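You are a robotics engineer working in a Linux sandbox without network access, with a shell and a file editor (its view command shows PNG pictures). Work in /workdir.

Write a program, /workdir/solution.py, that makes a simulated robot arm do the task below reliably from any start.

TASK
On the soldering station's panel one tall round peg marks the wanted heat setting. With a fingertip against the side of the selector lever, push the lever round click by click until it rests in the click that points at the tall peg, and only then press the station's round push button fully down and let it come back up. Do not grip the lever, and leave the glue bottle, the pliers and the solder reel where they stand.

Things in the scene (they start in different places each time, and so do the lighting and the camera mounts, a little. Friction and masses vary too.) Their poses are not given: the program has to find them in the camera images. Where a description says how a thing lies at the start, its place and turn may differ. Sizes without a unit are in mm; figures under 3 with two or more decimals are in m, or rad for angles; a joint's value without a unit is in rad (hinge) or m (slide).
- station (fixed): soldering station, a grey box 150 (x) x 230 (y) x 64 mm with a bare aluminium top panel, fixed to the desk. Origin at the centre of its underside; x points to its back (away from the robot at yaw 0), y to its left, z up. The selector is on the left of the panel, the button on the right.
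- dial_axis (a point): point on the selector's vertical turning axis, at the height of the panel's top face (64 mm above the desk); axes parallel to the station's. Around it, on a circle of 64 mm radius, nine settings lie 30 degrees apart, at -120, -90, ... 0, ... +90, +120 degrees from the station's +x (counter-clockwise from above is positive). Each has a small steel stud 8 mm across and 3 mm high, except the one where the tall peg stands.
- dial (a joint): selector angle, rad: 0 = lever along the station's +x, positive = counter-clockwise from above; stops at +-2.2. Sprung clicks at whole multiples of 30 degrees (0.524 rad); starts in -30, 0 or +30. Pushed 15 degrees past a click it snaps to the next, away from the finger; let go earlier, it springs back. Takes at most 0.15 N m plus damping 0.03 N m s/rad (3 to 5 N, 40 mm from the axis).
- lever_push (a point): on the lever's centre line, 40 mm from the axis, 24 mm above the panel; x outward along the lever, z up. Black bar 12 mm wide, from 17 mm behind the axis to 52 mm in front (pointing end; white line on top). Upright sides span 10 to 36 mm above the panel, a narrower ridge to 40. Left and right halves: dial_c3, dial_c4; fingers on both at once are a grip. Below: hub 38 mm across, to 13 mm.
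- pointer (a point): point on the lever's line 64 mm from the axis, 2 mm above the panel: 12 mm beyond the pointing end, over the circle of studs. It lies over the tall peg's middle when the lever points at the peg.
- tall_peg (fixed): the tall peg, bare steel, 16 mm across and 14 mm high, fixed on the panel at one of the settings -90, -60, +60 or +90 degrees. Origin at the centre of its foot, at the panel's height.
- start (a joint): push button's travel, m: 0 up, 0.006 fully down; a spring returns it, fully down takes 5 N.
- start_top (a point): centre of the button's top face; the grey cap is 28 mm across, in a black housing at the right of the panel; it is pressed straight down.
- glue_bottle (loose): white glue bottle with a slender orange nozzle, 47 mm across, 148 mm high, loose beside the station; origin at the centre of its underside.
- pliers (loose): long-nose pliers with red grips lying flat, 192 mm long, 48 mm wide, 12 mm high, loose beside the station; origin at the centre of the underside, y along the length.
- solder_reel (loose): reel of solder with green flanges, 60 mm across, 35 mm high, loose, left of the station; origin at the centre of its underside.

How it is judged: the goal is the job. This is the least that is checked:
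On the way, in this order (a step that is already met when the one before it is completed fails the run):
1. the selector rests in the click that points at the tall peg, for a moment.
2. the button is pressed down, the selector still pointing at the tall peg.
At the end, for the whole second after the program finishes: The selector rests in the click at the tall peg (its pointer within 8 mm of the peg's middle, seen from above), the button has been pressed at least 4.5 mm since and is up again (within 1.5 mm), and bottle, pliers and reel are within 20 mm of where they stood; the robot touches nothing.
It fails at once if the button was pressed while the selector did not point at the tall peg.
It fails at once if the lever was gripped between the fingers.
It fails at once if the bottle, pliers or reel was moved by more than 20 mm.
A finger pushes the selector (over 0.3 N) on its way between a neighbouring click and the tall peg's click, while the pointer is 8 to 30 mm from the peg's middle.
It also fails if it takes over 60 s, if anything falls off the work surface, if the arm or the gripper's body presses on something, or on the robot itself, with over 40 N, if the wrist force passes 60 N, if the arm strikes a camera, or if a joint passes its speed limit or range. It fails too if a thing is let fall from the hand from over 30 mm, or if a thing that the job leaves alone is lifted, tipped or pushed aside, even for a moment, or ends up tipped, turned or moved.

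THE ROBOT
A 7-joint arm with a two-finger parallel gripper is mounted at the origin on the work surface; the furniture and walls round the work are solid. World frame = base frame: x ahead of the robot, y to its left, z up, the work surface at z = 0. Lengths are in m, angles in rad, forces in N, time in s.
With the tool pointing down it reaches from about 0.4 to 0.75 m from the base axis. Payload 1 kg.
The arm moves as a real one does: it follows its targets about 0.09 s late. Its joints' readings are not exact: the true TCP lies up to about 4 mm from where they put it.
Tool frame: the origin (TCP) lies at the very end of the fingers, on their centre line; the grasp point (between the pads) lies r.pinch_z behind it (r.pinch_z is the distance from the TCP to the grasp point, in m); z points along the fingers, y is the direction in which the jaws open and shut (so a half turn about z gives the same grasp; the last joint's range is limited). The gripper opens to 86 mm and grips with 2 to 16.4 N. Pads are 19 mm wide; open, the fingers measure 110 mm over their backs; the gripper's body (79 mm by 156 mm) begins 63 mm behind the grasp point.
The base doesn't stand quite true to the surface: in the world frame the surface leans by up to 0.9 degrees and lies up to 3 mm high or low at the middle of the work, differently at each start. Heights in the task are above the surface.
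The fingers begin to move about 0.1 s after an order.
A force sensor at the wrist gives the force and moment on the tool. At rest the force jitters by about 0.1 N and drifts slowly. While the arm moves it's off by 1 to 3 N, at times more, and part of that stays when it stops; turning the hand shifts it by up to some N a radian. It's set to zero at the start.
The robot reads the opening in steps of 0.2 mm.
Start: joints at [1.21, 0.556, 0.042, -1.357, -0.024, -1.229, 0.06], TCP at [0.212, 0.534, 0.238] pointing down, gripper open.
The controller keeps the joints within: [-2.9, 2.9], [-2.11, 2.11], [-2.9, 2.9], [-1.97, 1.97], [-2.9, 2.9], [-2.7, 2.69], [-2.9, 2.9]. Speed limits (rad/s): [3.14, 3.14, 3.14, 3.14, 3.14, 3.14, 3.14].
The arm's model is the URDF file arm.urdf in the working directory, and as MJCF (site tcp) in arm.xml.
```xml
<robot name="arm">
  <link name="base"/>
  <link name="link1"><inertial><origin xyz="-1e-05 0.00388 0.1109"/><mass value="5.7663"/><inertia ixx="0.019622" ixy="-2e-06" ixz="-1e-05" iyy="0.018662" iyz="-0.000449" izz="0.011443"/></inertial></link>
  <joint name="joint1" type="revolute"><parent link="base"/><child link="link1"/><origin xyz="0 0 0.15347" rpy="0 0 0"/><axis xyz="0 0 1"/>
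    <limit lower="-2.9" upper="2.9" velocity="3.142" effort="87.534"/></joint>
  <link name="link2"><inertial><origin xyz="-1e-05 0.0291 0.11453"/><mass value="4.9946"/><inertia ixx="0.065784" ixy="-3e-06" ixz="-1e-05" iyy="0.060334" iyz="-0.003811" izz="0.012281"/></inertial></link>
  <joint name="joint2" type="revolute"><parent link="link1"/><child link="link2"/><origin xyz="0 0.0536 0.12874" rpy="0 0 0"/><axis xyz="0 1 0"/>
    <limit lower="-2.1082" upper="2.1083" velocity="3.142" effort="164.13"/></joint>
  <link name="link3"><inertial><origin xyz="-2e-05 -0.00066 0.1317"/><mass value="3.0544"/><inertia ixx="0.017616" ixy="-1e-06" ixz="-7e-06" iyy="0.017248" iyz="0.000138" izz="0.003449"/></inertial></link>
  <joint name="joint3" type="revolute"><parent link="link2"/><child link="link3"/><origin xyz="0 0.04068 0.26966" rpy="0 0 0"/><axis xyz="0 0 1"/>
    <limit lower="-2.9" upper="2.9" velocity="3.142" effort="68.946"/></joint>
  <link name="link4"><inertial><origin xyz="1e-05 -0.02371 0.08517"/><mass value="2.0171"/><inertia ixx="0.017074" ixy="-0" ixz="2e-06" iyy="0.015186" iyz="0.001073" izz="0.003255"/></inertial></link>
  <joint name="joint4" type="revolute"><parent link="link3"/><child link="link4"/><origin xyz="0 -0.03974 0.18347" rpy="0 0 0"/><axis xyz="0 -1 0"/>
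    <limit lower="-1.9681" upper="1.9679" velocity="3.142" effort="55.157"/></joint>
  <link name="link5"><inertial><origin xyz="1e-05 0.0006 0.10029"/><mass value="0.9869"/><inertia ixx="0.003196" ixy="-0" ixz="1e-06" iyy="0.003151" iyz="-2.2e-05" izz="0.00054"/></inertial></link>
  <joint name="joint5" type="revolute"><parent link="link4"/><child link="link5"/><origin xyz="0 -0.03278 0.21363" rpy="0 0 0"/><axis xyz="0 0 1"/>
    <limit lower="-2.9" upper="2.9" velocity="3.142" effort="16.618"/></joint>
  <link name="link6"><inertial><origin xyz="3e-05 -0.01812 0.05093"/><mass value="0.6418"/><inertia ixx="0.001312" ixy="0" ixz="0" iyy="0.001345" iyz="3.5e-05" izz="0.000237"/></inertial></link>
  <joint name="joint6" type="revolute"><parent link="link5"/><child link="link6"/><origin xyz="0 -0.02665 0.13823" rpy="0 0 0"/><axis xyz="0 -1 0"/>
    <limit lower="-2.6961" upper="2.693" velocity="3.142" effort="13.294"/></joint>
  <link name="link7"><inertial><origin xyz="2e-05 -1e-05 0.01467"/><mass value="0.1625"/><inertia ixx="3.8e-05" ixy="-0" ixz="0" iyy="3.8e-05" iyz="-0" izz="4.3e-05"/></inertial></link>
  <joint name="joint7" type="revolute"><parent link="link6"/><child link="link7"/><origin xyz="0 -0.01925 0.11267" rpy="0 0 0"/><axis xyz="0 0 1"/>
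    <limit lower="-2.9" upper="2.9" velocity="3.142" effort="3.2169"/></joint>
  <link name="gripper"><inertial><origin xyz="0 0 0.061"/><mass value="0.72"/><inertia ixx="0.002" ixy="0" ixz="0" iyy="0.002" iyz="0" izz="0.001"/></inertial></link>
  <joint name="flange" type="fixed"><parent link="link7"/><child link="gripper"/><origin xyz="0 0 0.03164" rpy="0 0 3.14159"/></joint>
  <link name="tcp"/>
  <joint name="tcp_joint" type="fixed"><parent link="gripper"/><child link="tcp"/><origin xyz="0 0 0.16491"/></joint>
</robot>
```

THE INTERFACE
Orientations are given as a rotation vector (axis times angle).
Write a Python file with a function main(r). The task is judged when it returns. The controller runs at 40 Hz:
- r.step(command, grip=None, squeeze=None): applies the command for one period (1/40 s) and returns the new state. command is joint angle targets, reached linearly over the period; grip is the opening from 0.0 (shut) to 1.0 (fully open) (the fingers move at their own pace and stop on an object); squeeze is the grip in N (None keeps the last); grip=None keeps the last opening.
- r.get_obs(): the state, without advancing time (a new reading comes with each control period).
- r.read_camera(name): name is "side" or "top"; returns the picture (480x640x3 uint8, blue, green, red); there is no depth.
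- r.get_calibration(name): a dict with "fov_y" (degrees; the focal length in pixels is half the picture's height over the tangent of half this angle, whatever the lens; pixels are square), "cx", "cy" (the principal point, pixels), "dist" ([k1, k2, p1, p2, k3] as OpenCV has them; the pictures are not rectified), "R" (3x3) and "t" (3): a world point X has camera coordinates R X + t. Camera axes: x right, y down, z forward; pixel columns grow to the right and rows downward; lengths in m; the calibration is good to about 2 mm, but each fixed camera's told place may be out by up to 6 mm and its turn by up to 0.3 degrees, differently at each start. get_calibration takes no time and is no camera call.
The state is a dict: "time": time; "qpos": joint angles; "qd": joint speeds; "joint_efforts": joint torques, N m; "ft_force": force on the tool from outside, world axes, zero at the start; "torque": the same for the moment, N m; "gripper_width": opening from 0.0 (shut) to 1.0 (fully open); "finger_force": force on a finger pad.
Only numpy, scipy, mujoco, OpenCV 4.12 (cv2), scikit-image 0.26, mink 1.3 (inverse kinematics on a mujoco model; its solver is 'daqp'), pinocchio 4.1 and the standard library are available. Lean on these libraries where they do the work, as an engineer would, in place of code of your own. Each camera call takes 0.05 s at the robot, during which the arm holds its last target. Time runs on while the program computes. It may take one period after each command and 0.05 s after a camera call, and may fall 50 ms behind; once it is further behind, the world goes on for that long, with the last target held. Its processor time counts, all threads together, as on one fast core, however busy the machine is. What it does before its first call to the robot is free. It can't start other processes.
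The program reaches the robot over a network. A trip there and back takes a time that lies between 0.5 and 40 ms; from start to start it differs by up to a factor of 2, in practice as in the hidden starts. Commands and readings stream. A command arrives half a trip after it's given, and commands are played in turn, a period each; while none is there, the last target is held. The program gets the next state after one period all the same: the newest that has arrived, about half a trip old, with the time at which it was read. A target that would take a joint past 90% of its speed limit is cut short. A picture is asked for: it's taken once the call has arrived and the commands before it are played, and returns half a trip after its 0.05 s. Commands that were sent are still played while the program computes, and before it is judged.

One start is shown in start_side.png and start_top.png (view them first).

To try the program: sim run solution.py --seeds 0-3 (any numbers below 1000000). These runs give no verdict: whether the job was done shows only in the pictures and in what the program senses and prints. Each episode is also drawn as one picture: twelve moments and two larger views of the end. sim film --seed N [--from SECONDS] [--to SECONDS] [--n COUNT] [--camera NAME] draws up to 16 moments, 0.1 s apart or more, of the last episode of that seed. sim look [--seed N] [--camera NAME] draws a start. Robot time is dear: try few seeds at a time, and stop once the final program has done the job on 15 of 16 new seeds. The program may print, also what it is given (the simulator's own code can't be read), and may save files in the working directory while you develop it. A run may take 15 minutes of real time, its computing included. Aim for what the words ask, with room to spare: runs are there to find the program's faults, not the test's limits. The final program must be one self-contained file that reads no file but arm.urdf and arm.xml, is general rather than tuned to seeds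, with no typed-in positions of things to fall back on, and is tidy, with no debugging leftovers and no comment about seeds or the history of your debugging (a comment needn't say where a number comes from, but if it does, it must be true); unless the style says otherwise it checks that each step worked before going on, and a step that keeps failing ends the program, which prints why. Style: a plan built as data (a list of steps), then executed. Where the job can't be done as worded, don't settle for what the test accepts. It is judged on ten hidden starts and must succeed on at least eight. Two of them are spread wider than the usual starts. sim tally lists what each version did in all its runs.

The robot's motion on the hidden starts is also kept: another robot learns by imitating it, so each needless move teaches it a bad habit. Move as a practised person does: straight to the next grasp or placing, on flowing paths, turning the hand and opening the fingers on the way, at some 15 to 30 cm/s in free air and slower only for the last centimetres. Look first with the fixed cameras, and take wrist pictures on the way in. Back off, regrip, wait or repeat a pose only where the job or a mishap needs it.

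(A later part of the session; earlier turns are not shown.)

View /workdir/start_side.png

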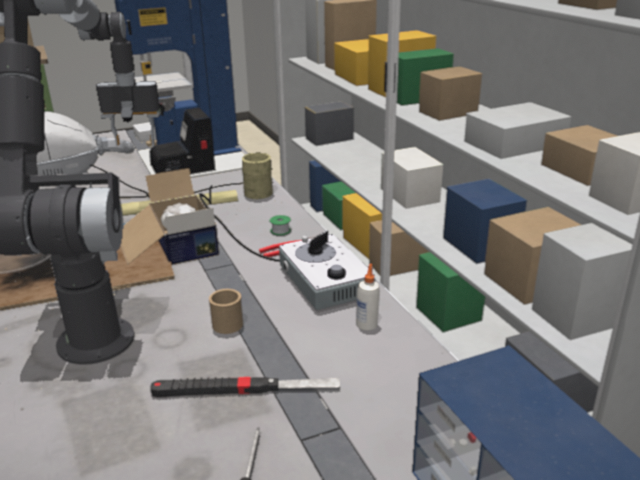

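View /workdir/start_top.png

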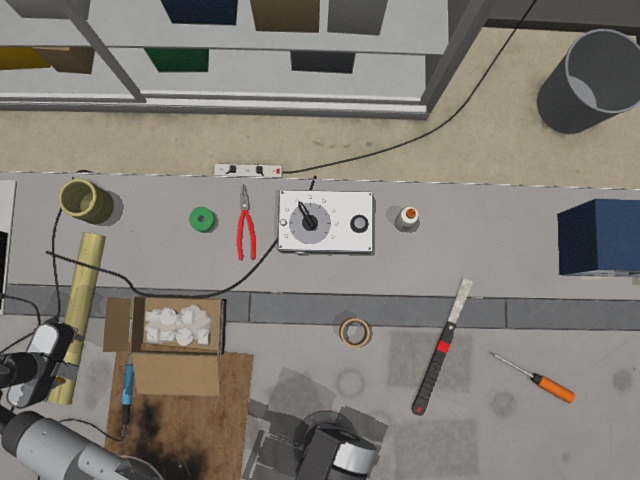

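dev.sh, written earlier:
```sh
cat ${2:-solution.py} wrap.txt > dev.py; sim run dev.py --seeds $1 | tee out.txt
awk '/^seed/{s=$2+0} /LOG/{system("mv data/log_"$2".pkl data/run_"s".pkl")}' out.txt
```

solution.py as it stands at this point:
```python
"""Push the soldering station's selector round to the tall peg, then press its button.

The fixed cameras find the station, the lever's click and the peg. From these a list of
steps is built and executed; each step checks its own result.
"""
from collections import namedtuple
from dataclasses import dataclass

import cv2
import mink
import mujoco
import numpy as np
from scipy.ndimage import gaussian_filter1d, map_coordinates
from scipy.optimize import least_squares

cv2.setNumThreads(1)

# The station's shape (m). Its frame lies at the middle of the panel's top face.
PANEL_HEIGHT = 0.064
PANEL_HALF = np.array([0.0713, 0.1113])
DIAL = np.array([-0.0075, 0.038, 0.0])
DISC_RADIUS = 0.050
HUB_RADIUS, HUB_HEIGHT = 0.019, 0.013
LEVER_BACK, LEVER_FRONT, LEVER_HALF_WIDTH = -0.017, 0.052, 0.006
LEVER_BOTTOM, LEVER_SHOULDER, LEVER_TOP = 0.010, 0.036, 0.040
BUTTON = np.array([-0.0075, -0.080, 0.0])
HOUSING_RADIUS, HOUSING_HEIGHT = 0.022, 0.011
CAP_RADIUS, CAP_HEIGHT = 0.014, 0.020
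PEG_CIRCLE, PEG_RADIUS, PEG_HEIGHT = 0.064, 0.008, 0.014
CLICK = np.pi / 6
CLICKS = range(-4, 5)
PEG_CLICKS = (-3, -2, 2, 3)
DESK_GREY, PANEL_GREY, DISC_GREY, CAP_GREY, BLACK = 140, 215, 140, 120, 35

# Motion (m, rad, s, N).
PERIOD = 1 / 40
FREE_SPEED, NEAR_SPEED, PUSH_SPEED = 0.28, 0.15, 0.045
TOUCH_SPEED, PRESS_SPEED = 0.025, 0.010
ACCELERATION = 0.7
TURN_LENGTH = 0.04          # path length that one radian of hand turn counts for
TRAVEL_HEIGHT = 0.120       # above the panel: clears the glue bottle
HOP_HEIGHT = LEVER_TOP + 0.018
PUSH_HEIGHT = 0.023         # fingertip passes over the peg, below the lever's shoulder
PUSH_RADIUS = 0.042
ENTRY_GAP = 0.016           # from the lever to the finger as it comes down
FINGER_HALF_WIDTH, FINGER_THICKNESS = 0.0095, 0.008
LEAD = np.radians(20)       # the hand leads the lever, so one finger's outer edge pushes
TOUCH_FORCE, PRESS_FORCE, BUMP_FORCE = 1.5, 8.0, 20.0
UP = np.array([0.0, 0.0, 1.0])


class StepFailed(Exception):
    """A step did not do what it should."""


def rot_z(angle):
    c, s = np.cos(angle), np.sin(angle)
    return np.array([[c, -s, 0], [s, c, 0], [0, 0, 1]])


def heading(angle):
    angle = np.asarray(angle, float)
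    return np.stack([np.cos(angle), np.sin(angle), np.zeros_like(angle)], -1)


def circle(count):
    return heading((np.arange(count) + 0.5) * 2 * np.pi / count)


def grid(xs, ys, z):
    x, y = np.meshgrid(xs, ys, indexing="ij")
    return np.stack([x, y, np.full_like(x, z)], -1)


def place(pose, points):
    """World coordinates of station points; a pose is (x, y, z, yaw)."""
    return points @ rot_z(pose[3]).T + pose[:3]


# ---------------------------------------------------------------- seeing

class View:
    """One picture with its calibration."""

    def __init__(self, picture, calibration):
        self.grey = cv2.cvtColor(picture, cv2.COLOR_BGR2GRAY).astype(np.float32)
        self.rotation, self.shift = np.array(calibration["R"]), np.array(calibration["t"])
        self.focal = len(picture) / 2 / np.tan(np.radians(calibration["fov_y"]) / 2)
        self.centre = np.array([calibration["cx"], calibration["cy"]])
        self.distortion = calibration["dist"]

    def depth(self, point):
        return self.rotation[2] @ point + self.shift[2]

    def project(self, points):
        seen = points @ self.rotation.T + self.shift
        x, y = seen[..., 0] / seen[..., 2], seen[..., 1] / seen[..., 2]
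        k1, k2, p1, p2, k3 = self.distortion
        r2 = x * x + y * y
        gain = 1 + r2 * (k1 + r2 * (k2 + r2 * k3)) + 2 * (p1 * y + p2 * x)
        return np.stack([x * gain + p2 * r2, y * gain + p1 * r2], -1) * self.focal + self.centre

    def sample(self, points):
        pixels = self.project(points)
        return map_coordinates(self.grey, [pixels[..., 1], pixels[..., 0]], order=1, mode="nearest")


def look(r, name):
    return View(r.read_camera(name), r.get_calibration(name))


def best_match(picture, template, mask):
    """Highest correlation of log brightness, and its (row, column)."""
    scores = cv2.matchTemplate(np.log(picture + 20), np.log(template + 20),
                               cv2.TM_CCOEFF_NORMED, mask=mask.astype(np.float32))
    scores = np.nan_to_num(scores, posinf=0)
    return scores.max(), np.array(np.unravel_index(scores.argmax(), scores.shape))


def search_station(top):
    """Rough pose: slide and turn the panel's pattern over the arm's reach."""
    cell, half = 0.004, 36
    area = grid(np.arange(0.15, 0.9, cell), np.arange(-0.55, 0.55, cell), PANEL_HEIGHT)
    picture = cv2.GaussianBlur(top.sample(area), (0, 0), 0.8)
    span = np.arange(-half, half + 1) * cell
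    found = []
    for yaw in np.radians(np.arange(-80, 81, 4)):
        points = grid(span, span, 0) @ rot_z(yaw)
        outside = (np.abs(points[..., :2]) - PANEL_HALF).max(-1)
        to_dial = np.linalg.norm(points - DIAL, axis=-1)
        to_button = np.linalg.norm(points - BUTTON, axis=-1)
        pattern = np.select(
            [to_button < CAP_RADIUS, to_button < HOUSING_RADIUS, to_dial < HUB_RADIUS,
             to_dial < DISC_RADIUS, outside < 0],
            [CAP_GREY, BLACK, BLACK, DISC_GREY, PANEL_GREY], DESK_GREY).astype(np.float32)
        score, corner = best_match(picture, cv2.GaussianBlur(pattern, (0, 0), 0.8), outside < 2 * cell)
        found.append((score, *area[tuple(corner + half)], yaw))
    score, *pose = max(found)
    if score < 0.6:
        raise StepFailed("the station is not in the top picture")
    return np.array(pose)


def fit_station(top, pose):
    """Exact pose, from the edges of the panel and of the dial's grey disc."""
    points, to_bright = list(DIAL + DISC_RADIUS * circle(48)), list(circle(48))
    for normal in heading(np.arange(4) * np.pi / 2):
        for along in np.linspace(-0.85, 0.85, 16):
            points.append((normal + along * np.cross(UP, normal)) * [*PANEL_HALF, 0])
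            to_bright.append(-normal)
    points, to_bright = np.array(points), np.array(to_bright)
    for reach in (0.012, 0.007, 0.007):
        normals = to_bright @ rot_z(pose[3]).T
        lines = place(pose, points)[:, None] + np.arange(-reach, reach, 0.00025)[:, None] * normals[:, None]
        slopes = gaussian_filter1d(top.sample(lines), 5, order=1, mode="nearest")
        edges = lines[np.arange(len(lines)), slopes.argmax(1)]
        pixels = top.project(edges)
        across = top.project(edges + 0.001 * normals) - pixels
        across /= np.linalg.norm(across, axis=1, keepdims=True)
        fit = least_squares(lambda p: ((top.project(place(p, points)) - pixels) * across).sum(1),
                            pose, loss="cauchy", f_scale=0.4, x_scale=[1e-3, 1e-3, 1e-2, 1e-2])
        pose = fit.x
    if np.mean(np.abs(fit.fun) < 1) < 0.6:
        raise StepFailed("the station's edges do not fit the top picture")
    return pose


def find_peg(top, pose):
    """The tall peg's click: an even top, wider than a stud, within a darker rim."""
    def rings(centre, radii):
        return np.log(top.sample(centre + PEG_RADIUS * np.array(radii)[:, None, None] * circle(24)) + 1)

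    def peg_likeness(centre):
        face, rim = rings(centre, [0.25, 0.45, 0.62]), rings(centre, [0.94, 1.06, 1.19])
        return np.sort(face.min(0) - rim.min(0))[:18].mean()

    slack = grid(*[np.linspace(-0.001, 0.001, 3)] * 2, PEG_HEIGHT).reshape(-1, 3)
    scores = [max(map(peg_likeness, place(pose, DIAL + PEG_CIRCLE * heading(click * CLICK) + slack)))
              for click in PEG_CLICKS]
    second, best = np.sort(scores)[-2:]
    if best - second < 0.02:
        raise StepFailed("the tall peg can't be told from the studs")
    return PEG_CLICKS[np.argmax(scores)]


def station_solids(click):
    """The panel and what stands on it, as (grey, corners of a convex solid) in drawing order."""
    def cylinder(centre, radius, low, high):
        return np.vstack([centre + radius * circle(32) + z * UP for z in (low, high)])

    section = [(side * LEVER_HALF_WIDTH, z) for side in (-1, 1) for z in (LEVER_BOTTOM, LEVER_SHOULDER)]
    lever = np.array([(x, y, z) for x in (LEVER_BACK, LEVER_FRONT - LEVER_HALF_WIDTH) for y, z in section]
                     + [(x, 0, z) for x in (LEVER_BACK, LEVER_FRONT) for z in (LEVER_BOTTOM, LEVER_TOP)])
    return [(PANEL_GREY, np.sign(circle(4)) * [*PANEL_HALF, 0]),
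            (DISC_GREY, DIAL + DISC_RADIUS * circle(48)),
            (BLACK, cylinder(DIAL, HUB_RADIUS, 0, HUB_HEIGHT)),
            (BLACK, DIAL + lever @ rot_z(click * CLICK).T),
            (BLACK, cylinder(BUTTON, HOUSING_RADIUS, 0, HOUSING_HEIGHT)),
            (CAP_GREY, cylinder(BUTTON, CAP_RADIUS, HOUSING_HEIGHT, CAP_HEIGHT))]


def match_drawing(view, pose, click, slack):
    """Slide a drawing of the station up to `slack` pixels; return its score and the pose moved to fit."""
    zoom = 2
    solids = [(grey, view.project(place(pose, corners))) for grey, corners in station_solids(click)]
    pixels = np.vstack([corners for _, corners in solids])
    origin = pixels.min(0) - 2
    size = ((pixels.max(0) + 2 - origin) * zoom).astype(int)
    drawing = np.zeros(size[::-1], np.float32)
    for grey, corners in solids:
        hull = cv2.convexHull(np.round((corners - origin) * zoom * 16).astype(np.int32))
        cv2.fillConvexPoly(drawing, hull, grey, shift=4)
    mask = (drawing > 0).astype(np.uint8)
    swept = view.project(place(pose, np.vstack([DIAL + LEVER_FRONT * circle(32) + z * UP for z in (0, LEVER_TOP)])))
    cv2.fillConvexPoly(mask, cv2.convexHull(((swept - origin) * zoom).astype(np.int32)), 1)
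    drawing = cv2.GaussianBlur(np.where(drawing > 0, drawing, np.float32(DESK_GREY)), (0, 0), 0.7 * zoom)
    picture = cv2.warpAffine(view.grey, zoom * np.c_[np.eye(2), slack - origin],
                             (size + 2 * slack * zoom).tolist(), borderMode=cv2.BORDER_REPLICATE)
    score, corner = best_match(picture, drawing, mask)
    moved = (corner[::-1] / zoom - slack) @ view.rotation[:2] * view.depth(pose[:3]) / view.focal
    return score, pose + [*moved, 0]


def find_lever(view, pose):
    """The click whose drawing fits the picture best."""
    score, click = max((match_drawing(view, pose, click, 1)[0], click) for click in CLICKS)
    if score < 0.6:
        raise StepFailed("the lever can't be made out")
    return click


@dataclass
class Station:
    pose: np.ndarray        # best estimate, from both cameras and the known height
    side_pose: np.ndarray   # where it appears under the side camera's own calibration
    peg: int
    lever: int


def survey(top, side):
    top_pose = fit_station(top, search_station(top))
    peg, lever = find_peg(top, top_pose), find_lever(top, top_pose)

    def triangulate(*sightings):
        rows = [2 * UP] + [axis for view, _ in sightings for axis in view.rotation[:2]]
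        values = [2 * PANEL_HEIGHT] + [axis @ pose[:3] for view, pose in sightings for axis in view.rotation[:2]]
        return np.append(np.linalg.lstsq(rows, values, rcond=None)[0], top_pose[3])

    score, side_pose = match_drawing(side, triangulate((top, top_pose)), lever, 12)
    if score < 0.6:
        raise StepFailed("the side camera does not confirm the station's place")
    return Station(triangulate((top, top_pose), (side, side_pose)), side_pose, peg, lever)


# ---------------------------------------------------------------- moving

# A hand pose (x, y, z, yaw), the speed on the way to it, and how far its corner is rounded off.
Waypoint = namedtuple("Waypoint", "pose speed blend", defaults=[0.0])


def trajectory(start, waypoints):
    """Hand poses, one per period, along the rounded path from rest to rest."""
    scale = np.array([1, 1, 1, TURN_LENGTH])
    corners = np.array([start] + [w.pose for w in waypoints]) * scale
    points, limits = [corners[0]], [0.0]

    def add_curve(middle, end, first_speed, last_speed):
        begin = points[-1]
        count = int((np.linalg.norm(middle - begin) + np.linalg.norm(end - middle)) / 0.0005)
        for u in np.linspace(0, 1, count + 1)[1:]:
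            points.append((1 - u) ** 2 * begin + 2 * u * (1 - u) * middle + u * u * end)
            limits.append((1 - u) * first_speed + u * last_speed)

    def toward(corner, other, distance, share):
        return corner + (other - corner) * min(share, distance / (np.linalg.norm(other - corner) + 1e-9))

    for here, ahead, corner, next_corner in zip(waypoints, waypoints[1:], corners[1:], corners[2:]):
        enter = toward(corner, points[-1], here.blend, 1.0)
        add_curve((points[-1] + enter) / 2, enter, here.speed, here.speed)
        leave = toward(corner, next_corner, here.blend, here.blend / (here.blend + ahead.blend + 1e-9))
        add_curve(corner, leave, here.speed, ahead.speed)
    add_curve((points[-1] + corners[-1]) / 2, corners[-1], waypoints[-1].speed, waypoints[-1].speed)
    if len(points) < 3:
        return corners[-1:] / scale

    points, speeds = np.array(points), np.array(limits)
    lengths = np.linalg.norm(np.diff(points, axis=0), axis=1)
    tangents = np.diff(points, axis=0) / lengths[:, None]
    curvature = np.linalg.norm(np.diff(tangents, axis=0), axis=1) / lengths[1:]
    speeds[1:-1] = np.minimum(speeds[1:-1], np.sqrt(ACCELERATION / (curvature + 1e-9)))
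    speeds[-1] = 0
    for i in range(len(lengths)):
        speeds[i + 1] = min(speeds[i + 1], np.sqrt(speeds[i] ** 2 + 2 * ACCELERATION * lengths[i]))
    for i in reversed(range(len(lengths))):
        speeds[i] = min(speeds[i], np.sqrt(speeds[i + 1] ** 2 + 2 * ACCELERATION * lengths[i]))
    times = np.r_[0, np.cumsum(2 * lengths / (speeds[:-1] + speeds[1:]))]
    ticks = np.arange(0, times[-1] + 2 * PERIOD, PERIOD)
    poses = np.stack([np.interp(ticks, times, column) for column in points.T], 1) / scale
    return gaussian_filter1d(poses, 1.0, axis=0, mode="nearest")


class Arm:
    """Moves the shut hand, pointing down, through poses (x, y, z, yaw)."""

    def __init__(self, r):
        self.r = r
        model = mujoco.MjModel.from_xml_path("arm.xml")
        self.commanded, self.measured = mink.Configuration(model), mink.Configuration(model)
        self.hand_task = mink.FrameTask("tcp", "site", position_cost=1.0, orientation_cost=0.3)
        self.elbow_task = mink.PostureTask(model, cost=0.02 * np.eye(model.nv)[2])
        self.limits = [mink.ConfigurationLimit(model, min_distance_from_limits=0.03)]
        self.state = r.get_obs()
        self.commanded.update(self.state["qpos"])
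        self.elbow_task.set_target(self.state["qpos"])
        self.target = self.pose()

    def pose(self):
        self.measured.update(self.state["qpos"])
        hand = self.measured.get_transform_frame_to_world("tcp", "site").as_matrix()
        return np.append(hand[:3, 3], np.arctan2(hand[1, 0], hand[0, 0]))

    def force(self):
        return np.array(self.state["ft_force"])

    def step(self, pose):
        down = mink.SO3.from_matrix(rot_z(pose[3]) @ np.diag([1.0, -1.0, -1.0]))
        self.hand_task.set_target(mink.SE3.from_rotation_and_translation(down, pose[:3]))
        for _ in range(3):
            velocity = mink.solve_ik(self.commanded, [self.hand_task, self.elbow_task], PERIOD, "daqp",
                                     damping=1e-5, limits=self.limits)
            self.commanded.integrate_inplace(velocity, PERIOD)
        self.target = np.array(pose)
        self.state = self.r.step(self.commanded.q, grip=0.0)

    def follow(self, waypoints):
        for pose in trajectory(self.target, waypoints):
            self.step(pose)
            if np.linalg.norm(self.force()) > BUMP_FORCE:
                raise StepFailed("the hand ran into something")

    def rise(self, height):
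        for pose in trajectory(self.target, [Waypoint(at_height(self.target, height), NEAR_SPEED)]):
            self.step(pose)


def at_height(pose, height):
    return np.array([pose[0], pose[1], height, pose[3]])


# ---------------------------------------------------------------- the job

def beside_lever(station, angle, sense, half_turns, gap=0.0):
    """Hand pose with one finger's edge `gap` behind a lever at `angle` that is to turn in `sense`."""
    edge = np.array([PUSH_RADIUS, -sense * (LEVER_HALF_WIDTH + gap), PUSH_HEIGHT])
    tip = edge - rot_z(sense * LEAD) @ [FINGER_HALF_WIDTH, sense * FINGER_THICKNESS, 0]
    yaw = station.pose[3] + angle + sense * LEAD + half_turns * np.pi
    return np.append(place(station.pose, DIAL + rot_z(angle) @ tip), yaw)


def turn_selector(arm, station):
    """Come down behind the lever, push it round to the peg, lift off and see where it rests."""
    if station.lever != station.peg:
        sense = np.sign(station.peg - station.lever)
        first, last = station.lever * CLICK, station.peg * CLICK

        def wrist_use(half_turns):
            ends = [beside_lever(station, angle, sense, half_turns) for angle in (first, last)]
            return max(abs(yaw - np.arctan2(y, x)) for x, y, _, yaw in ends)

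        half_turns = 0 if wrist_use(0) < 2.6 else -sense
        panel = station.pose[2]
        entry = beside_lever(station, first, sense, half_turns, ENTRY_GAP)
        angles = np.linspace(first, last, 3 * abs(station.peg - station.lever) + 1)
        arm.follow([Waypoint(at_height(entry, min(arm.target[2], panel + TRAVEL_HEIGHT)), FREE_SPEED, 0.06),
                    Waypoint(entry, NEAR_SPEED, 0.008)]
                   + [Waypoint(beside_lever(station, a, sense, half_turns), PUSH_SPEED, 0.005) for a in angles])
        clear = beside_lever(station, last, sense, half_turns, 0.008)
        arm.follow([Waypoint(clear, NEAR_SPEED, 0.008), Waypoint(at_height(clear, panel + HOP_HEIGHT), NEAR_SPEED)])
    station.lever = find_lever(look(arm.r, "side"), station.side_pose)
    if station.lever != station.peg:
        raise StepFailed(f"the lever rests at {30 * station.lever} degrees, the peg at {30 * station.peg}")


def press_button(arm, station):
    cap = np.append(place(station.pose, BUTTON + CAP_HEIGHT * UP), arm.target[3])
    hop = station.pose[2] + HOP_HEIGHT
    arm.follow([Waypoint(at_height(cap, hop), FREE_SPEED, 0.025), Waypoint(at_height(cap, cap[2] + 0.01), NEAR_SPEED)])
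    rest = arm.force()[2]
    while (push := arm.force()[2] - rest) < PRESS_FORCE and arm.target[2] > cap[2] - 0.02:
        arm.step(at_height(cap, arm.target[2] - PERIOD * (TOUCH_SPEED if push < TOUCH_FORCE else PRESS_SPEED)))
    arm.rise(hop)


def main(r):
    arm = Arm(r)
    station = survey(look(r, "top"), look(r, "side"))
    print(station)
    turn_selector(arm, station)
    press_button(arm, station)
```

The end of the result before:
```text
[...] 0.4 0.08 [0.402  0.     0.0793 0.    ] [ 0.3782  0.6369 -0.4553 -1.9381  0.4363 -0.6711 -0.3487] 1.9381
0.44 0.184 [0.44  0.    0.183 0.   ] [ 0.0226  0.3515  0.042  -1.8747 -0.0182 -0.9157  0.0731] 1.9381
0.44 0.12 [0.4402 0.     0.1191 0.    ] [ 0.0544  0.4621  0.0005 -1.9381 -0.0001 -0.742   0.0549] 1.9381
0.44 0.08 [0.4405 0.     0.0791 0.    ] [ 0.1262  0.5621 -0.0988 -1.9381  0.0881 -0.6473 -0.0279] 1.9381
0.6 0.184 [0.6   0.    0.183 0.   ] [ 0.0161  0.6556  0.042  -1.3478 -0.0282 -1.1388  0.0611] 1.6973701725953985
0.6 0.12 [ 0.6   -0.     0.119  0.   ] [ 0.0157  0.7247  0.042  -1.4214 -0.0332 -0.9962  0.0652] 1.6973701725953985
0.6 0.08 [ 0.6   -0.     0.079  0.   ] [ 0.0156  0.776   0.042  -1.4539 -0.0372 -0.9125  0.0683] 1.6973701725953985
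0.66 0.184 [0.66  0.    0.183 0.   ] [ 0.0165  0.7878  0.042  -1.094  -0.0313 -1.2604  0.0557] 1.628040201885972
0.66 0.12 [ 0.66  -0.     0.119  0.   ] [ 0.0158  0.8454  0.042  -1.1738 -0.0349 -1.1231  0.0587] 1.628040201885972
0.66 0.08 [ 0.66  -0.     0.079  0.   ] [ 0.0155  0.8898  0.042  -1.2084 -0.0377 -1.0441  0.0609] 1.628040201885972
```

```bash
cd /workdir; python - <<'E'
s=open('solution.py').read()
s=s.replace("""        down = mink.SO3.from_matrix(rot_z(pose[3]) @ np.diag([1.0, -1.0, -1.0]))
""","""        reach = np.hypot(*pose[:2])
        lean = np.cross(UP, pose[:3]) / reach * max(0.0, UPRIGHT_REACH - reach) / WRIST_LENGTH
        down = mink.SO3.exp(lean) @ mink.SO3.from_matrix(rot_z(pose[3]) @ np.diag([1.0, -1.0, -1.0]))
""").replace("TRAVEL_HEIGHT = 0.120","UPRIGHT_REACH = 0.45        # nearer the base the hand leans, to keep the elbow within its range\nWRIST_LENGTH = 0.31\nTRAVEL_HEIGHT = 0.120")
open('solution.py','w').write(s)
E
bash dev.sh 0; bash dev.sh 104
cat > plot.py <<'E'
import sys,pickle,numpy as np,mujoco,cv2
m=mujoco.MjModel.from_xml_path('arm.xml');D=mujoco.MjData(m)
def fk(q): D.qpos=q; mujoco.mj_kinematics(m,D); return D.site_xpos[0].copy()
def panel(t,Y,lo,hi,title,st):
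    W,H=1500,230; im=np.full((H,W,3),255,np.uint8); X=lambda t_:int(t_/t[-1]*(W-1)); Yy=lambda y:int(np.clip((hi-y)/(hi-lo)*H,-5,H+5))
    for k in np.arange(0,t[-1],.5): cv2.line(im,(X(k),0),(X(k),H),(225,)*3); cv2.putText(im,str(k),(X(k),H-3),0,.35,0)
    for k in np.arange(lo,hi,st): cv2.line(im,(0,Yy(k)),(W,Yy(k)),(225,)*3); cv2.putText(im,'%g'%k,(0,Yy(k)),0,.35,0)
    for y,c in zip(Y.T,[(0,0,255),(0,160,0),(255,0,0),(0,0,0)]): cv2.polylines(im,[np.array([(X(a),Yy(b)) for a,b in zip(t,y)])],False,c)
    cv2.putText(im,title,(40,14),0,.5,0); return im
if __name__=="__main__":
  out=[]
  for s in sys.argv[1:]:
    log,pics=pickle.load(open(f'data/run_{s}.pkl','rb'))
    t=np.array([o['time'] for q,o in log]); C=np.array([fk(q) for q,o in log]); M=np.array([fk(o['qpos']) for q,o in log]); F=np.array([o['ft_force'] for q,o in log])
    Cd=np.stack([np.interp(t-.11,t,c) for c in C.T],1)
    out+=[panel(t,F,-8,14,f'{s} force',2),panel(t,(M-Cd)*1e3,-10,10,'meas-cmd(delayed) mm',2),panel(t,np.c_[C[:,2]*1e3,np.linalg.norm(np.gradient(M,axis=0),axis=1)*40e3,M[:,2]*1e3],0,320,'z cmd, speed, z meas',40)]
  cv2.imwrite('z.png',cv2.vconcat(out))
E
python plot.py 0 104; ls pics
```

View /workdir/z.png

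```text
seed 0: ran (8.66 s, 0.35 s of it while the program computed)
  peaks (forces smoothed over 0.04 s; joint_speed as a share of its limit): {'wrist_N': 9.67, 'joint_speed': 0.24}
  printed:
    Station(pose=array([0.54593106, 0.07349662, 0.06412029, 0.06083242]), side_pose=array([0.54267131, 0.07498605, 0.06418044, 0.06083242]), peg=-2, lever=-1)
    LOG 123968634
seed 0 drawn, picture: /workdir/pics/film_7_0.png
1 run
seed 104: ran (10.07 s, 0.35 s of it while the program computed)
  peaks (forces smoothed over 0.04 s; joint_speed as a share of its limit): {'wrist_N': 9.67, 'joint_speed': 0.26}
  printed:
    Station(pose=array([ 0.51397853,  0.0238252 ,  0.06360729, -0.22305156]), side_pose=array([ 0.51537644,  0.02282715,  0.06190734, -0.22305156]), peg=-2, lever=1)
    LOG 124966944
seed 104 drawn, picture: /workdir/pics/film_8_104.png
1 run
film_7_0.png
film_8_104.png
look_1.png
look_2.png
```

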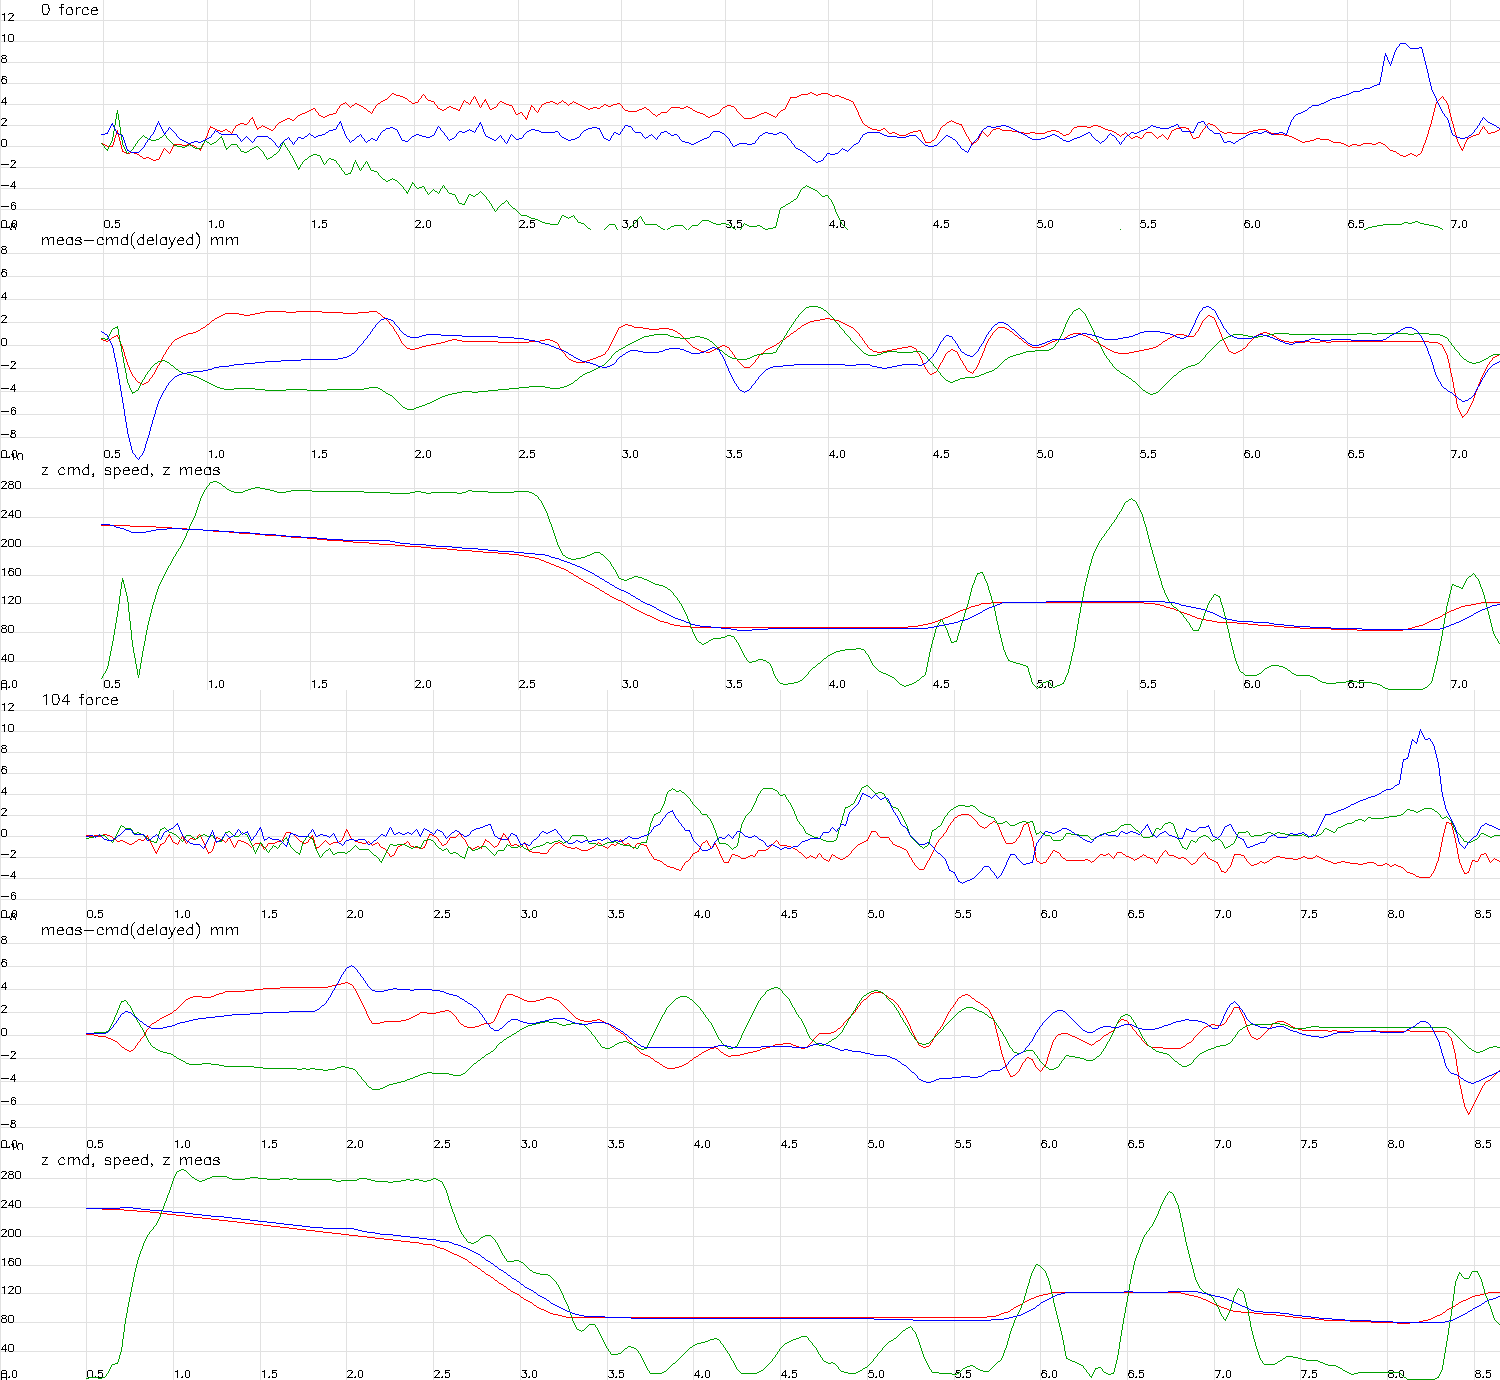

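```bash
cd /workdir; cat > ang.py <<'E'
import sys,pickle
from solution import *
from plot import panel,m,D,fk
np.set_printoptions(suppress=True,linewidth=200,precision=1)
for s in sys.argv[1:]:
    log,pics=pickle.load(open(f'data/run_{s}.pkl','rb'))
    st=survey(View(*pics[0][1:3]),View(*pics[1][1:3])); sense=np.sign(st.peg-st.lever); ax=place(st.pose,DIAL); F0=None
    print(s,st)
    for q,o in log[:pics[2][3]]:
        p=fk(o['qpos']); R=D.site_xmat[0].reshape(3,3); yaw=np.arctan2(R[1,0],R[0,0])
        if p[2]>.095: continue
        if F0 is None: F0=o['ft_force']
        e=p+rot_z(yaw)@[FINGER_HALF_WIDTH,sense*FINGER_THICKNESS,0]-ax; r=np.hypot(*e[:2]); a=np.arctan2(e[1],e[0])+sense*np.arcsin(.006/r)
        f=(o['ft_force']-F0)@rot_z(a)
        print('%.2f ang %.1f r %.1f z %.1f  push %.1f rad %.1f fz %.1f'%(o['time'],np.degrees(a-st.pose[3]),r*1e3,e[2]*1e3,-sense*f[1],f[0],f[2]),round(o['finger_force'],1),round(o['gripper_width'],3))
E
python ang.py 0 104; sim film --seed 104 --from 3.2 --to 8.4 --n 12 --camera side
```

View /workdir/pics/film_8_104.png

```text
0 Station(pose=array([0.5, 0.1, 0.1, 0.1]), side_pose=array([0.5, 0.1, 0.1, 0.1]), peg=-2, lever=-1)
3.32 ang -9.2 r 47.6 z 29.5  push 0.0 rad 0.0 fz 0.0 0.0 0.005
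3.34 ang -9.6 r 47.1 z 27.3  push 0.5 rad -0.4 fz -0.2 0.0 0.005
3.37 ang -10.3 r 46.4 z 25.6  push 0.5 rad -0.6 fz 0.1 0.0 0.005
3.39 ang -11.5 r 45.8 z 24.5  push 0.9 rad -0.8 fz 0.3 0.0 0.005
3.42 ang -13.3 r 45.2 z 23.8  push 0.8 rad -1.2 fz 0.5 0.0 0.005
3.44 ang -15.5 r 44.8 z 23.3  push 0.5 rad -1.0 fz 1.1 0.0 0.005
3.47 ang -17.7 r 44.6 z 22.8  push 0.4 rad -0.8 fz 1.1 0.0 0.005
3.49 ang -19.8 r 44.4 z 21.9  push 0.7 rad -0.4 fz 0.9 0.0 0.005
3.52 ang -21.9 r 43.9 z 20.9  push 0.6 rad -0.1 fz 0.4 0.0 0.005
3.54 ang -23.9 r 43.1 z 19.9  push 0.2 rad -0.1 fz -0.3 0.0 0.005
3.57 ang -25.9 r 42.1 z 19.1  push -0.3 rad -0.6 fz -0.0 0.0 0.005
3.59 ang -27.6 r 41.5 z 18.9  push 0.1 rad -1.3 fz -0.1 0.0 0.005
3.62 ang -29.1 r 41.3 z 19.1  push -0.1 rad -1.3 fz -0.2 0.0 0.005
3.64 ang -30.1 r 41.4 z 19.6  push -0.1 rad -1.2 fz -0.1 0.0 0.005
3.67 ang -31.2 r 41.8 z 20.2  push 0.1 rad -0.9 fz 0.6 0.0 0.005
3.69 ang -32.3 r 42.1 z 20.7  push -0.2 rad -0.6 fz 1.0 0.0 0.005
3.72 ang -33.6 r 42.2 z 21.1  push -0.2 rad -0.8 fz 0.9 0.0 0.005
3.74 ang -34.6 r 42.3 z 21.2  push -0.2 rad -1.1 fz 0.8 1.0 0.005
3.77 ang -34.8 r 42.3 z 21.2  push 1.6 rad -1.5 fz 1.0 1.1 0.005
3.79 ang -34.8 r 42.3 z 21.2  push 2.0 rad -1.4 fz 0.8 1.4 0.005
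3.82 ang -34.9 r 42.3 z 21.2  push 2.7 rad -0.6 fz 0.2 1.3 0.005
3.84 ang -34.9 r 42.3 z 21.3  push 3.1 rad -0.9 fz -0.6 1.6 0.005
3.87 ang -35.2 r 42.3 z 21.3  push 4.0 rad -1.2 fz -0.7 2.1 0.005
3.89 ang -35.6 r 42.4 z 21.3  push 4.3 rad -1.4 fz -1.1 2.3 0.005
3.92 ang -36.5 r 42.4 z 21.3  push 4.1 rad -1.1 fz -1.5 2.3 0.005
3.94 ang -37.6 r 42.5 z 21.3  push 3.8 rad -1.3 fz -1.9 2.2 0.005
3.97 ang -38.9 r 42.5 z 21.3  push 3.4 rad -0.9 fz -1.7 2.1 0.005
3.99 ang -40.4 r 42.6 z 21.3  push 3.4 rad -1.1 fz -1.0 2.0 0.005
4.02 ang -42.0 r 42.7 z 21.3  push 2.7 rad -1.0 fz -1.1 1.8 0.005
4.04 ang -43.8 r 42.8 z 21.3  push 1.8 rad -0.2 fz -1.0 1.5 0.005
4.07 ang -45.6 r 42.9 z 21.3  push 1.0 rad 0.2 fz -0.5 1.3 0.005
4.09 ang -47.5 r 43.0 z 21.2  push 0.4 rad 0.4 fz -0.8 1.0 0.005
4.12 ang -49.5 r 43.1 z 21.2  push -0.4 rad 0.8 fz -0.2 0.7 0.005
4.14 ang -51.4 r 43.0 z 21.3  push -1.5 rad 0.6 fz 0.0 0.4 0.005
4.17 ang -53.5 r 42.9 z 21.3  push -2.4 rad 0.2 fz 0.8 0.1 0.005
4.19 ang -55.6 r 42.6 z 21.3  push -2.6 rad 0.0 fz 0.9 0.0 0.005
4.22 ang -57.1 r 42.4 z 21.1  push -2.7 rad -0.1 fz 1.0 0.0 0.005
4.24 ang -58.1 r 42.3 z 21.0  push -2.6 rad -0.3 fz 1.0 0.0 0.005
4.27 ang -59.0 r 42.3 z 21.0  push -2.5 rad -0.2 fz 0.7 0.0 0.005
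4.29 ang -59.7 r 42.5 z 21.0  push -2.7 rad -0.7 fz 0.6 0.0 0.005
4.32 ang -60.3 r 42.6 z 21.2  push -2.7 rad -0.5 fz 0.6 0.0 0.005
4.34 ang -60.6 r 42.7 z 21.2  push -3.0 rad -0.4 fz 0.5 0.0 0.005
4.37 ang -60.7 r 42.8 z 21.3  push -3.0 rad -0.5 fz 0.5 0.0 0.005
4.39 ang -60.4 r 42.9 z 21.3  push -2.7 rad -0.4 fz 0.7 0.0 0.005
4.42 ang -60.3 r 42.7 z 21.3  push -2.6 rad -0.6 fz 0.7 0.0 0.005
4.44 ang -60.3 r 42.3 z 21.3  push -2.5 rad -0.5 fz 0.2 0.0 0.005
4.47 ang -60.6 r 42.0 z 21.5  push -3.4 rad -1.2 fz -0.2 0.0 0.005
4.49 ang -59.9 r 42.2 z 22.3  push -3.3 rad -1.4 fz -0.3 0.0 0.005
4.52 ang -58.3 r 43.0 z 23.6  push -3.0 rad -0.9 fz -0.3 0.0 0.005
4.54 ang -56.3 r 44.3 z 25.3  push -2.1 rad -0.7 fz 0.2 0.0 0.005
4.57 ang -54.6 r 45.3 z 27.0  push -2.0 rad -0.2 fz 0.7 0.0 0.005
4.59 ang -53.4 r 45.8 z 28.6  push -1.9 rad 0.1 fz 0.5 0.0 0.005
4.62 ang -52.9 r 45.7 z 30.1  push -2.1 rad -0.2 fz 0.1 0.0 0.005
104 Station(pose=array([ 0.5,  0. ,  0.1, -0.2]), side_pose=array([ 0.5,  0. ,  0.1, -0.2]), peg=-2, lever=1)
3.30 ang 49.4 r 49.1 z 29.4  push 0.0 rad 0.0 fz 0.0 0.0 0.005
3.33 ang 49.0 r 48.6 z 27.5  push -0.0 rad 0.1 fz 0.3 0.0 0.005
3.35 ang 48.0 r 48.0 z 26.2  push 0.1 rad -0.2 fz 0.1 0.0 0.005
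3.38 ang 46.4 r 47.3 z 25.2  push 0.0 rad -0.3 fz 0.3 0.0 0.005
3.40 ang 44.3 r 46.6 z 24.6  push -0.6 rad -0.5 fz 0.2 0.0 0.005
3.42 ang 41.9 r 45.8 z 24.3  push -0.8 rad -0.2 fz 0.3 0.0 0.005
3.45 ang 39.6 r 45.1 z 24.2  push -1.1 rad 0.1 fz 0.3 0.0 0.005
3.48 ang 37.7 r 44.4 z 24.1  push -0.9 rad -0.2 fz 0.3 0.0 0.005
3.50 ang 36.2 r 43.8 z 24.0  push -0.6 rad -0.3 fz 0.5 0.0 0.005
3.52 ang 35.0 r 43.4 z 23.8  push -0.8 rad 0.0 fz 0.2 0.0 0.005
3.55 ang 33.9 r 43.1 z 23.6  push -0.6 rad 0.1 fz 0.2 0.0 0.005
3.58 ang 32.7 r 42.8 z 23.4  push -1.1 rad 0.5 fz 0.2 0.0 0.005
3.60 ang 31.4 r 42.3 z 23.2  push -1.0 rad 0.1 fz 0.3 0.0 0.005
3.62 ang 29.9 r 41.7 z 22.9  push -1.1 rad 0.2 fz 0.6 0.0 0.005
3.65 ang 28.2 r 41.1 z 22.6  push -1.1 rad -0.3 fz 0.4 0.0 0.005
3.67 ang 26.6 r 40.6 z 22.2  push -1.3 rad 0.1 fz 0.5 0.0 0.005
3.70 ang 25.2 r 40.2 z 22.0  push -0.7 rad 0.2 fz 0.7 0.0 0.005
3.73 ang 24.0 r 40.1 z 21.9  push -0.7 rad 0.1 fz 0.7 0.9 0.005
3.75 ang 23.8 r 40.1 z 21.9  push 1.2 rad -0.3 fz 1.1 1.2 0.005
3.77 ang 23.7 r 40.1 z 21.9  push 2.2 rad -0.7 fz 1.6 1.5 0.005
3.80 ang 23.7 r 40.1 z 21.9  push 2.4 rad -0.7 fz 1.8 1.3 0.005
3.83 ang 23.6 r 40.1 z 21.9  push 3.1 rad -0.9 fz 2.4 1.8 0.005
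3.85 ang 23.4 r 40.1 z 21.9  push 4.4 rad -1.0 fz 2.9 2.5 0.005
3.88 ang 22.7 r 40.2 z 21.9  push 4.8 rad -1.1 fz 3.2 2.7 0.005
3.90 ang 21.9 r 40.2 z 21.9  push 4.4 rad -1.3 fz 2.4 2.6 0.005
3.92 ang 21.0 r 40.3 z 21.9  push 4.6 rad -1.5 fz 1.9 2.5 0.005
3.95 ang 19.7 r 40.4 z 21.9  push 4.1 rad -0.9 fz 1.3 2.4 0.005
3.98 ang 18.3 r 40.5 z 21.9  push 3.6 rad -0.7 fz 1.3 2.2 0.005
4.00 ang 16.6 r 40.6 z 21.9  push 3.0 rad -0.3 fz 0.3 1.9 0.005
4.03 ang 14.9 r 40.8 z 21.9  push 2.5 rad -0.2 fz -0.2 1.6 0.005
4.05 ang 13.0 r 40.9 z 21.9  push 2.0 rad 0.5 fz -0.6 1.3 0.005
4.08 ang 11.1 r 41.0 z 21.9  push 2.0 rad 0.6 fz -0.7 1.0 0.005
4.10 ang 9.2 r 41.1 z 21.9  push 1.4 rad -0.1 fz -0.4 0.6 0.005
4.12 ang 7.1 r 41.1 z 22.0  push 0.4 rad 0.4 fz 0.2 0.2 0.005
4.15 ang 4.8 r 40.8 z 22.1  push -0.8 rad -0.3 fz 0.5 0.0 0.005
4.17 ang 2.9 r 40.5 z 22.1  push -1.0 rad -1.2 fz 0.5 0.0 0.005
4.20 ang 1.2 r 40.3 z 22.0  push -1.2 rad -1.2 fz 0.9 0.0 0.005
4.22 ang 0.1 r 40.4 z 21.9  push -1.4 rad -0.3 fz 0.4 0.0 0.005
4.25 ang -0.7 r 40.5 z 21.9  push -1.1 rad -0.4 fz 1.1 0.7 0.005
4.28 ang -0.9 r 40.5 z 21.9  push 0.7 rad -1.1 fz 1.0 0.9 0.005
4.30 ang -1.0 r 40.5 z 21.9  push 1.6 rad -1.4 fz 0.7 1.2 0.005
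4.33 ang -1.0 r 40.5 z 21.9  push 2.1 rad -1.2 fz 0.6 1.4 0.005
4.35 ang -1.2 r 40.5 z 21.9  push 2.7 rad -1.5 fz 0.7 1.8 0.005
4.38 ang -1.3 r 40.5 z 21.9  push 3.8 rad -1.2 fz 0.5 2.4 0.005
4.40 ang -1.7 r 40.5 z 22.0  push 4.3 rad -1.4 fz 0.2 2.7 0.005
4.42 ang -2.3 r 40.5 z 22.0  push 4.3 rad -1.3 fz -0.3 2.7 0.005
4.45 ang -3.2 r 40.5 z 22.0  push 4.4 rad -1.0 fz -0.1 2.6 0.005
4.47 ang -4.2 r 40.5 z 22.0  push 4.3 rad -0.6 fz -0.3 2.6 0.005
4.50 ang -5.7 r 40.6 z 22.0  push 3.8 rad -0.9 fz -0.6 2.4 0.005
4.53 ang -7.4 r 40.6 z 22.0  push 3.8 rad -1.1 fz -0.4 2.2 0.005
4.55 ang -9.3 r 40.6 z 22.0  push 3.0 rad -1.1 fz -0.5 1.8 0.005
4.58 ang -11.4 r 40.6 z 21.9  push 2.3 rad -1.0 fz -0.3 1.4 0.005
4.60 ang -13.4 r 40.6 z 21.9  push 1.2 rad -0.9 fz -0.3 1.0 0.005
4.62 ang -15.6 r 40.7 z 21.9  push 0.5 rad -0.9 fz 0.2 0.5 0.005
4.65 ang -17.7 r 41.0 z 21.9  push -0.3 rad -1.0 fz 0.3 0.0 0.005
4.67 ang -19.4 r 41.6 z 22.1  push -0.3 rad -0.6 fz 0.5 0.0 0.005
4.70 ang -20.6 r 42.2 z 22.2  push -0.7 rad -0.7 fz 0.5 0.0 0.005
4.72 ang -21.7 r 42.6 z 22.3  push -0.5 rad -0.2 fz 0.5 0.0 0.005
4.75 ang -22.8 r 42.6 z 22.2  push -0.9 rad -0.5 fz 1.1 0.0 0.005
4.78 ang -23.8 r 42.5 z 22.1  push -1.2 rad -0.7 fz 1.1 0.0 0.005
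4.80 ang -24.5 r 42.5 z 21.9  push -0.8 rad -0.1 fz 1.5 0.0 0.005
4.83 ang -25.4 r 42.6 z 21.8  push -0.9 rad -0.5 fz 1.2 0.0 0.005
4.85 ang -25.8 r 42.6 z 21.7  push 0.4 rad -1.7 fz 1.9 0.9 0.005
4.88 ang -25.9 r 42.7 z 21.7  push 1.6 rad -2.3 fz 1.7 1.1 0.005
4.90 ang -26.0 r 42.7 z 21.7  push 1.8 rad -2.2 fz 3.0 1.5 0.005
4.92 ang -26.0 r 42.7 z 21.6  push 2.5 rad -1.9 fz 3.4 1.5 0.005
4.95 ang -26.1 r 42.7 z 21.6  push 3.3 rad -2.1 fz 3.9 1.8 0.005
4.97 ang -26.3 r 42.8 z 21.5  push 3.9 rad -2.4 fz 4.8 2.3 0.005
5.00 ang -26.8 r 42.8 z 21.4  push 4.2 rad -2.5 fz 4.6 2.4 0.005
5.03 ang -27.4 r 42.9 z 21.3  push 4.4 rad -1.6 fz 4.3 2.4 0.005
5.05 ang -28.4 r 42.8 z 21.2  push 4.1 rad -1.5 fz 4.7 2.4 0.005
5.08 ang -29.7 r 42.8 z 21.3  push 3.7 rad -2.1 fz 4.2 2.2 0.005
5.10 ang -31.3 r 42.7 z 21.2  push 3.6 rad -2.0 fz 4.4 2.1 0.005
5.12 ang -33.0 r 42.6 z 21.2  push 2.9 rad -1.6 fz 4.2 1.8 0.005
5.15 ang -34.9 r 42.6 z 21.0  push 2.1 rad -1.7 fz 3.1 1.5 0.005
5.17 ang -36.9 r 42.6 z 20.8  push 1.8 rad -1.9 fz 2.6 1.2 0.005
5.20 ang -39.1 r 42.6 z 20.6  push 1.3 rad -1.5 fz 1.8 0.9 0.005
5.22 ang -41.5 r 42.5 z 20.3  push 0.5 rad -1.0 fz 1.4 0.5 0.005
5.25 ang -44.1 r 42.4 z 19.9  push -0.7 rad -0.4 fz 0.8 0.1 0.005
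5.28 ang -46.7 r 42.3 z 19.5  push -1.7 rad -0.3 fz 0.3 0.0 0.005
5.30 ang -48.8 r 42.1 z 19.2  push -2.3 rad -0.1 fz -0.1 0.0 0.005
5.33 ang -50.3 r 42.2 z 19.0  push -2.4 rad 0.1 fz -0.1 0.0 0.005
5.35 ang -51.2 r 42.2 z 18.9  push -1.5 rad 0.2 fz 0.1 0.0 0.005
5.38 ang -51.6 r 42.2 z 19.0  push -0.3 rad -0.7 fz -0.3 0.4 0.005
5.40 ang -51.7 r 42.2 z 19.1  push 0.7 rad -0.4 fz -0.8 0.7 0.005
5.42 ang -51.8 r 42.2 z 19.2  push 1.3 rad -0.5 fz -1.2 1.0 0.005
5.45 ang -51.9 r 42.2 z 19.2  push 2.2 rad -1.0 fz -1.5 1.4 0.005
5.47 ang -52.1 r 42.2 z 19.3  push 3.0 rad -1.2 fz -2.6 1.7 0.005
5.50 ang -52.2 r 42.2 z 19.3  push 3.8 rad -1.3 fz -2.8 2.1 0.005
5.53 ang -52.4 r 42.2 z 19.3  push 4.1 rad -1.3 fz -3.7 2.3 0.005
5.55 ang -52.9 r 42.1 z 19.4  push 4.1 rad -1.3 fz -3.8 2.3 0.005
5.58 ang -53.5 r 42.1 z 19.4  push 4.1 rad -1.3 fz -3.5 2.3 0.005
5.60 ang -54.3 r 42.0 z 19.3  push 3.9 rad -1.4 fz -3.4 2.2 0.005
5.62 ang -54.9 r 41.9 z 19.3  push 3.5 rad -1.5 fz -3.2 2.0 0.005
5.65 ang -55.5 r 41.9 z 19.4  push 2.8 rad -1.3 fz -2.7 1.9 0.005
5.67 ang -55.7 r 42.0 z 19.6  push 2.5 rad -1.2 fz -2.2 1.7 0.005
5.70 ang -55.9 r 42.1 z 19.9  push 2.7 rad -0.9 fz -2.2 1.7 0.005
5.72 ang -56.3 r 42.1 z 20.0  push 3.0 rad -0.7 fz -2.7 1.9 0.005
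5.75 ang -57.2 r 42.0 z 20.1  push 2.6 rad -0.3 fz -3.4 1.9 0.005
5.78 ang -57.8 r 42.0 z 20.5  push 1.8 rad -0.6 fz -3.0 1.5 0.005
5.80 ang -58.0 r 42.2 z 21.4  push 0.9 rad -1.1 fz -1.9 0.9 0.005
5.83 ang -57.5 r 42.7 z 22.7  push 0.7 rad -0.8 fz -1.1 0.7 0.005
5.85 ang -56.3 r 43.3 z 24.3  push 0.9 rad -0.7 fz -1.1 0.7 0.005
5.88 ang -54.8 r 43.7 z 26.2  push 1.5 rad -0.7 fz -1.6 0.9 0.005
5.90 ang -53.4 r 44.1 z 28.5  push 2.6 rad -0.3 fz -2.0 1.3 0.005
5.92 ang -52.6 r 44.2 z 31.4  push 2.8 rad -0.1 fz -1.9 0.9 0.005
picture: /workdir/pics/part_0_104.png
```

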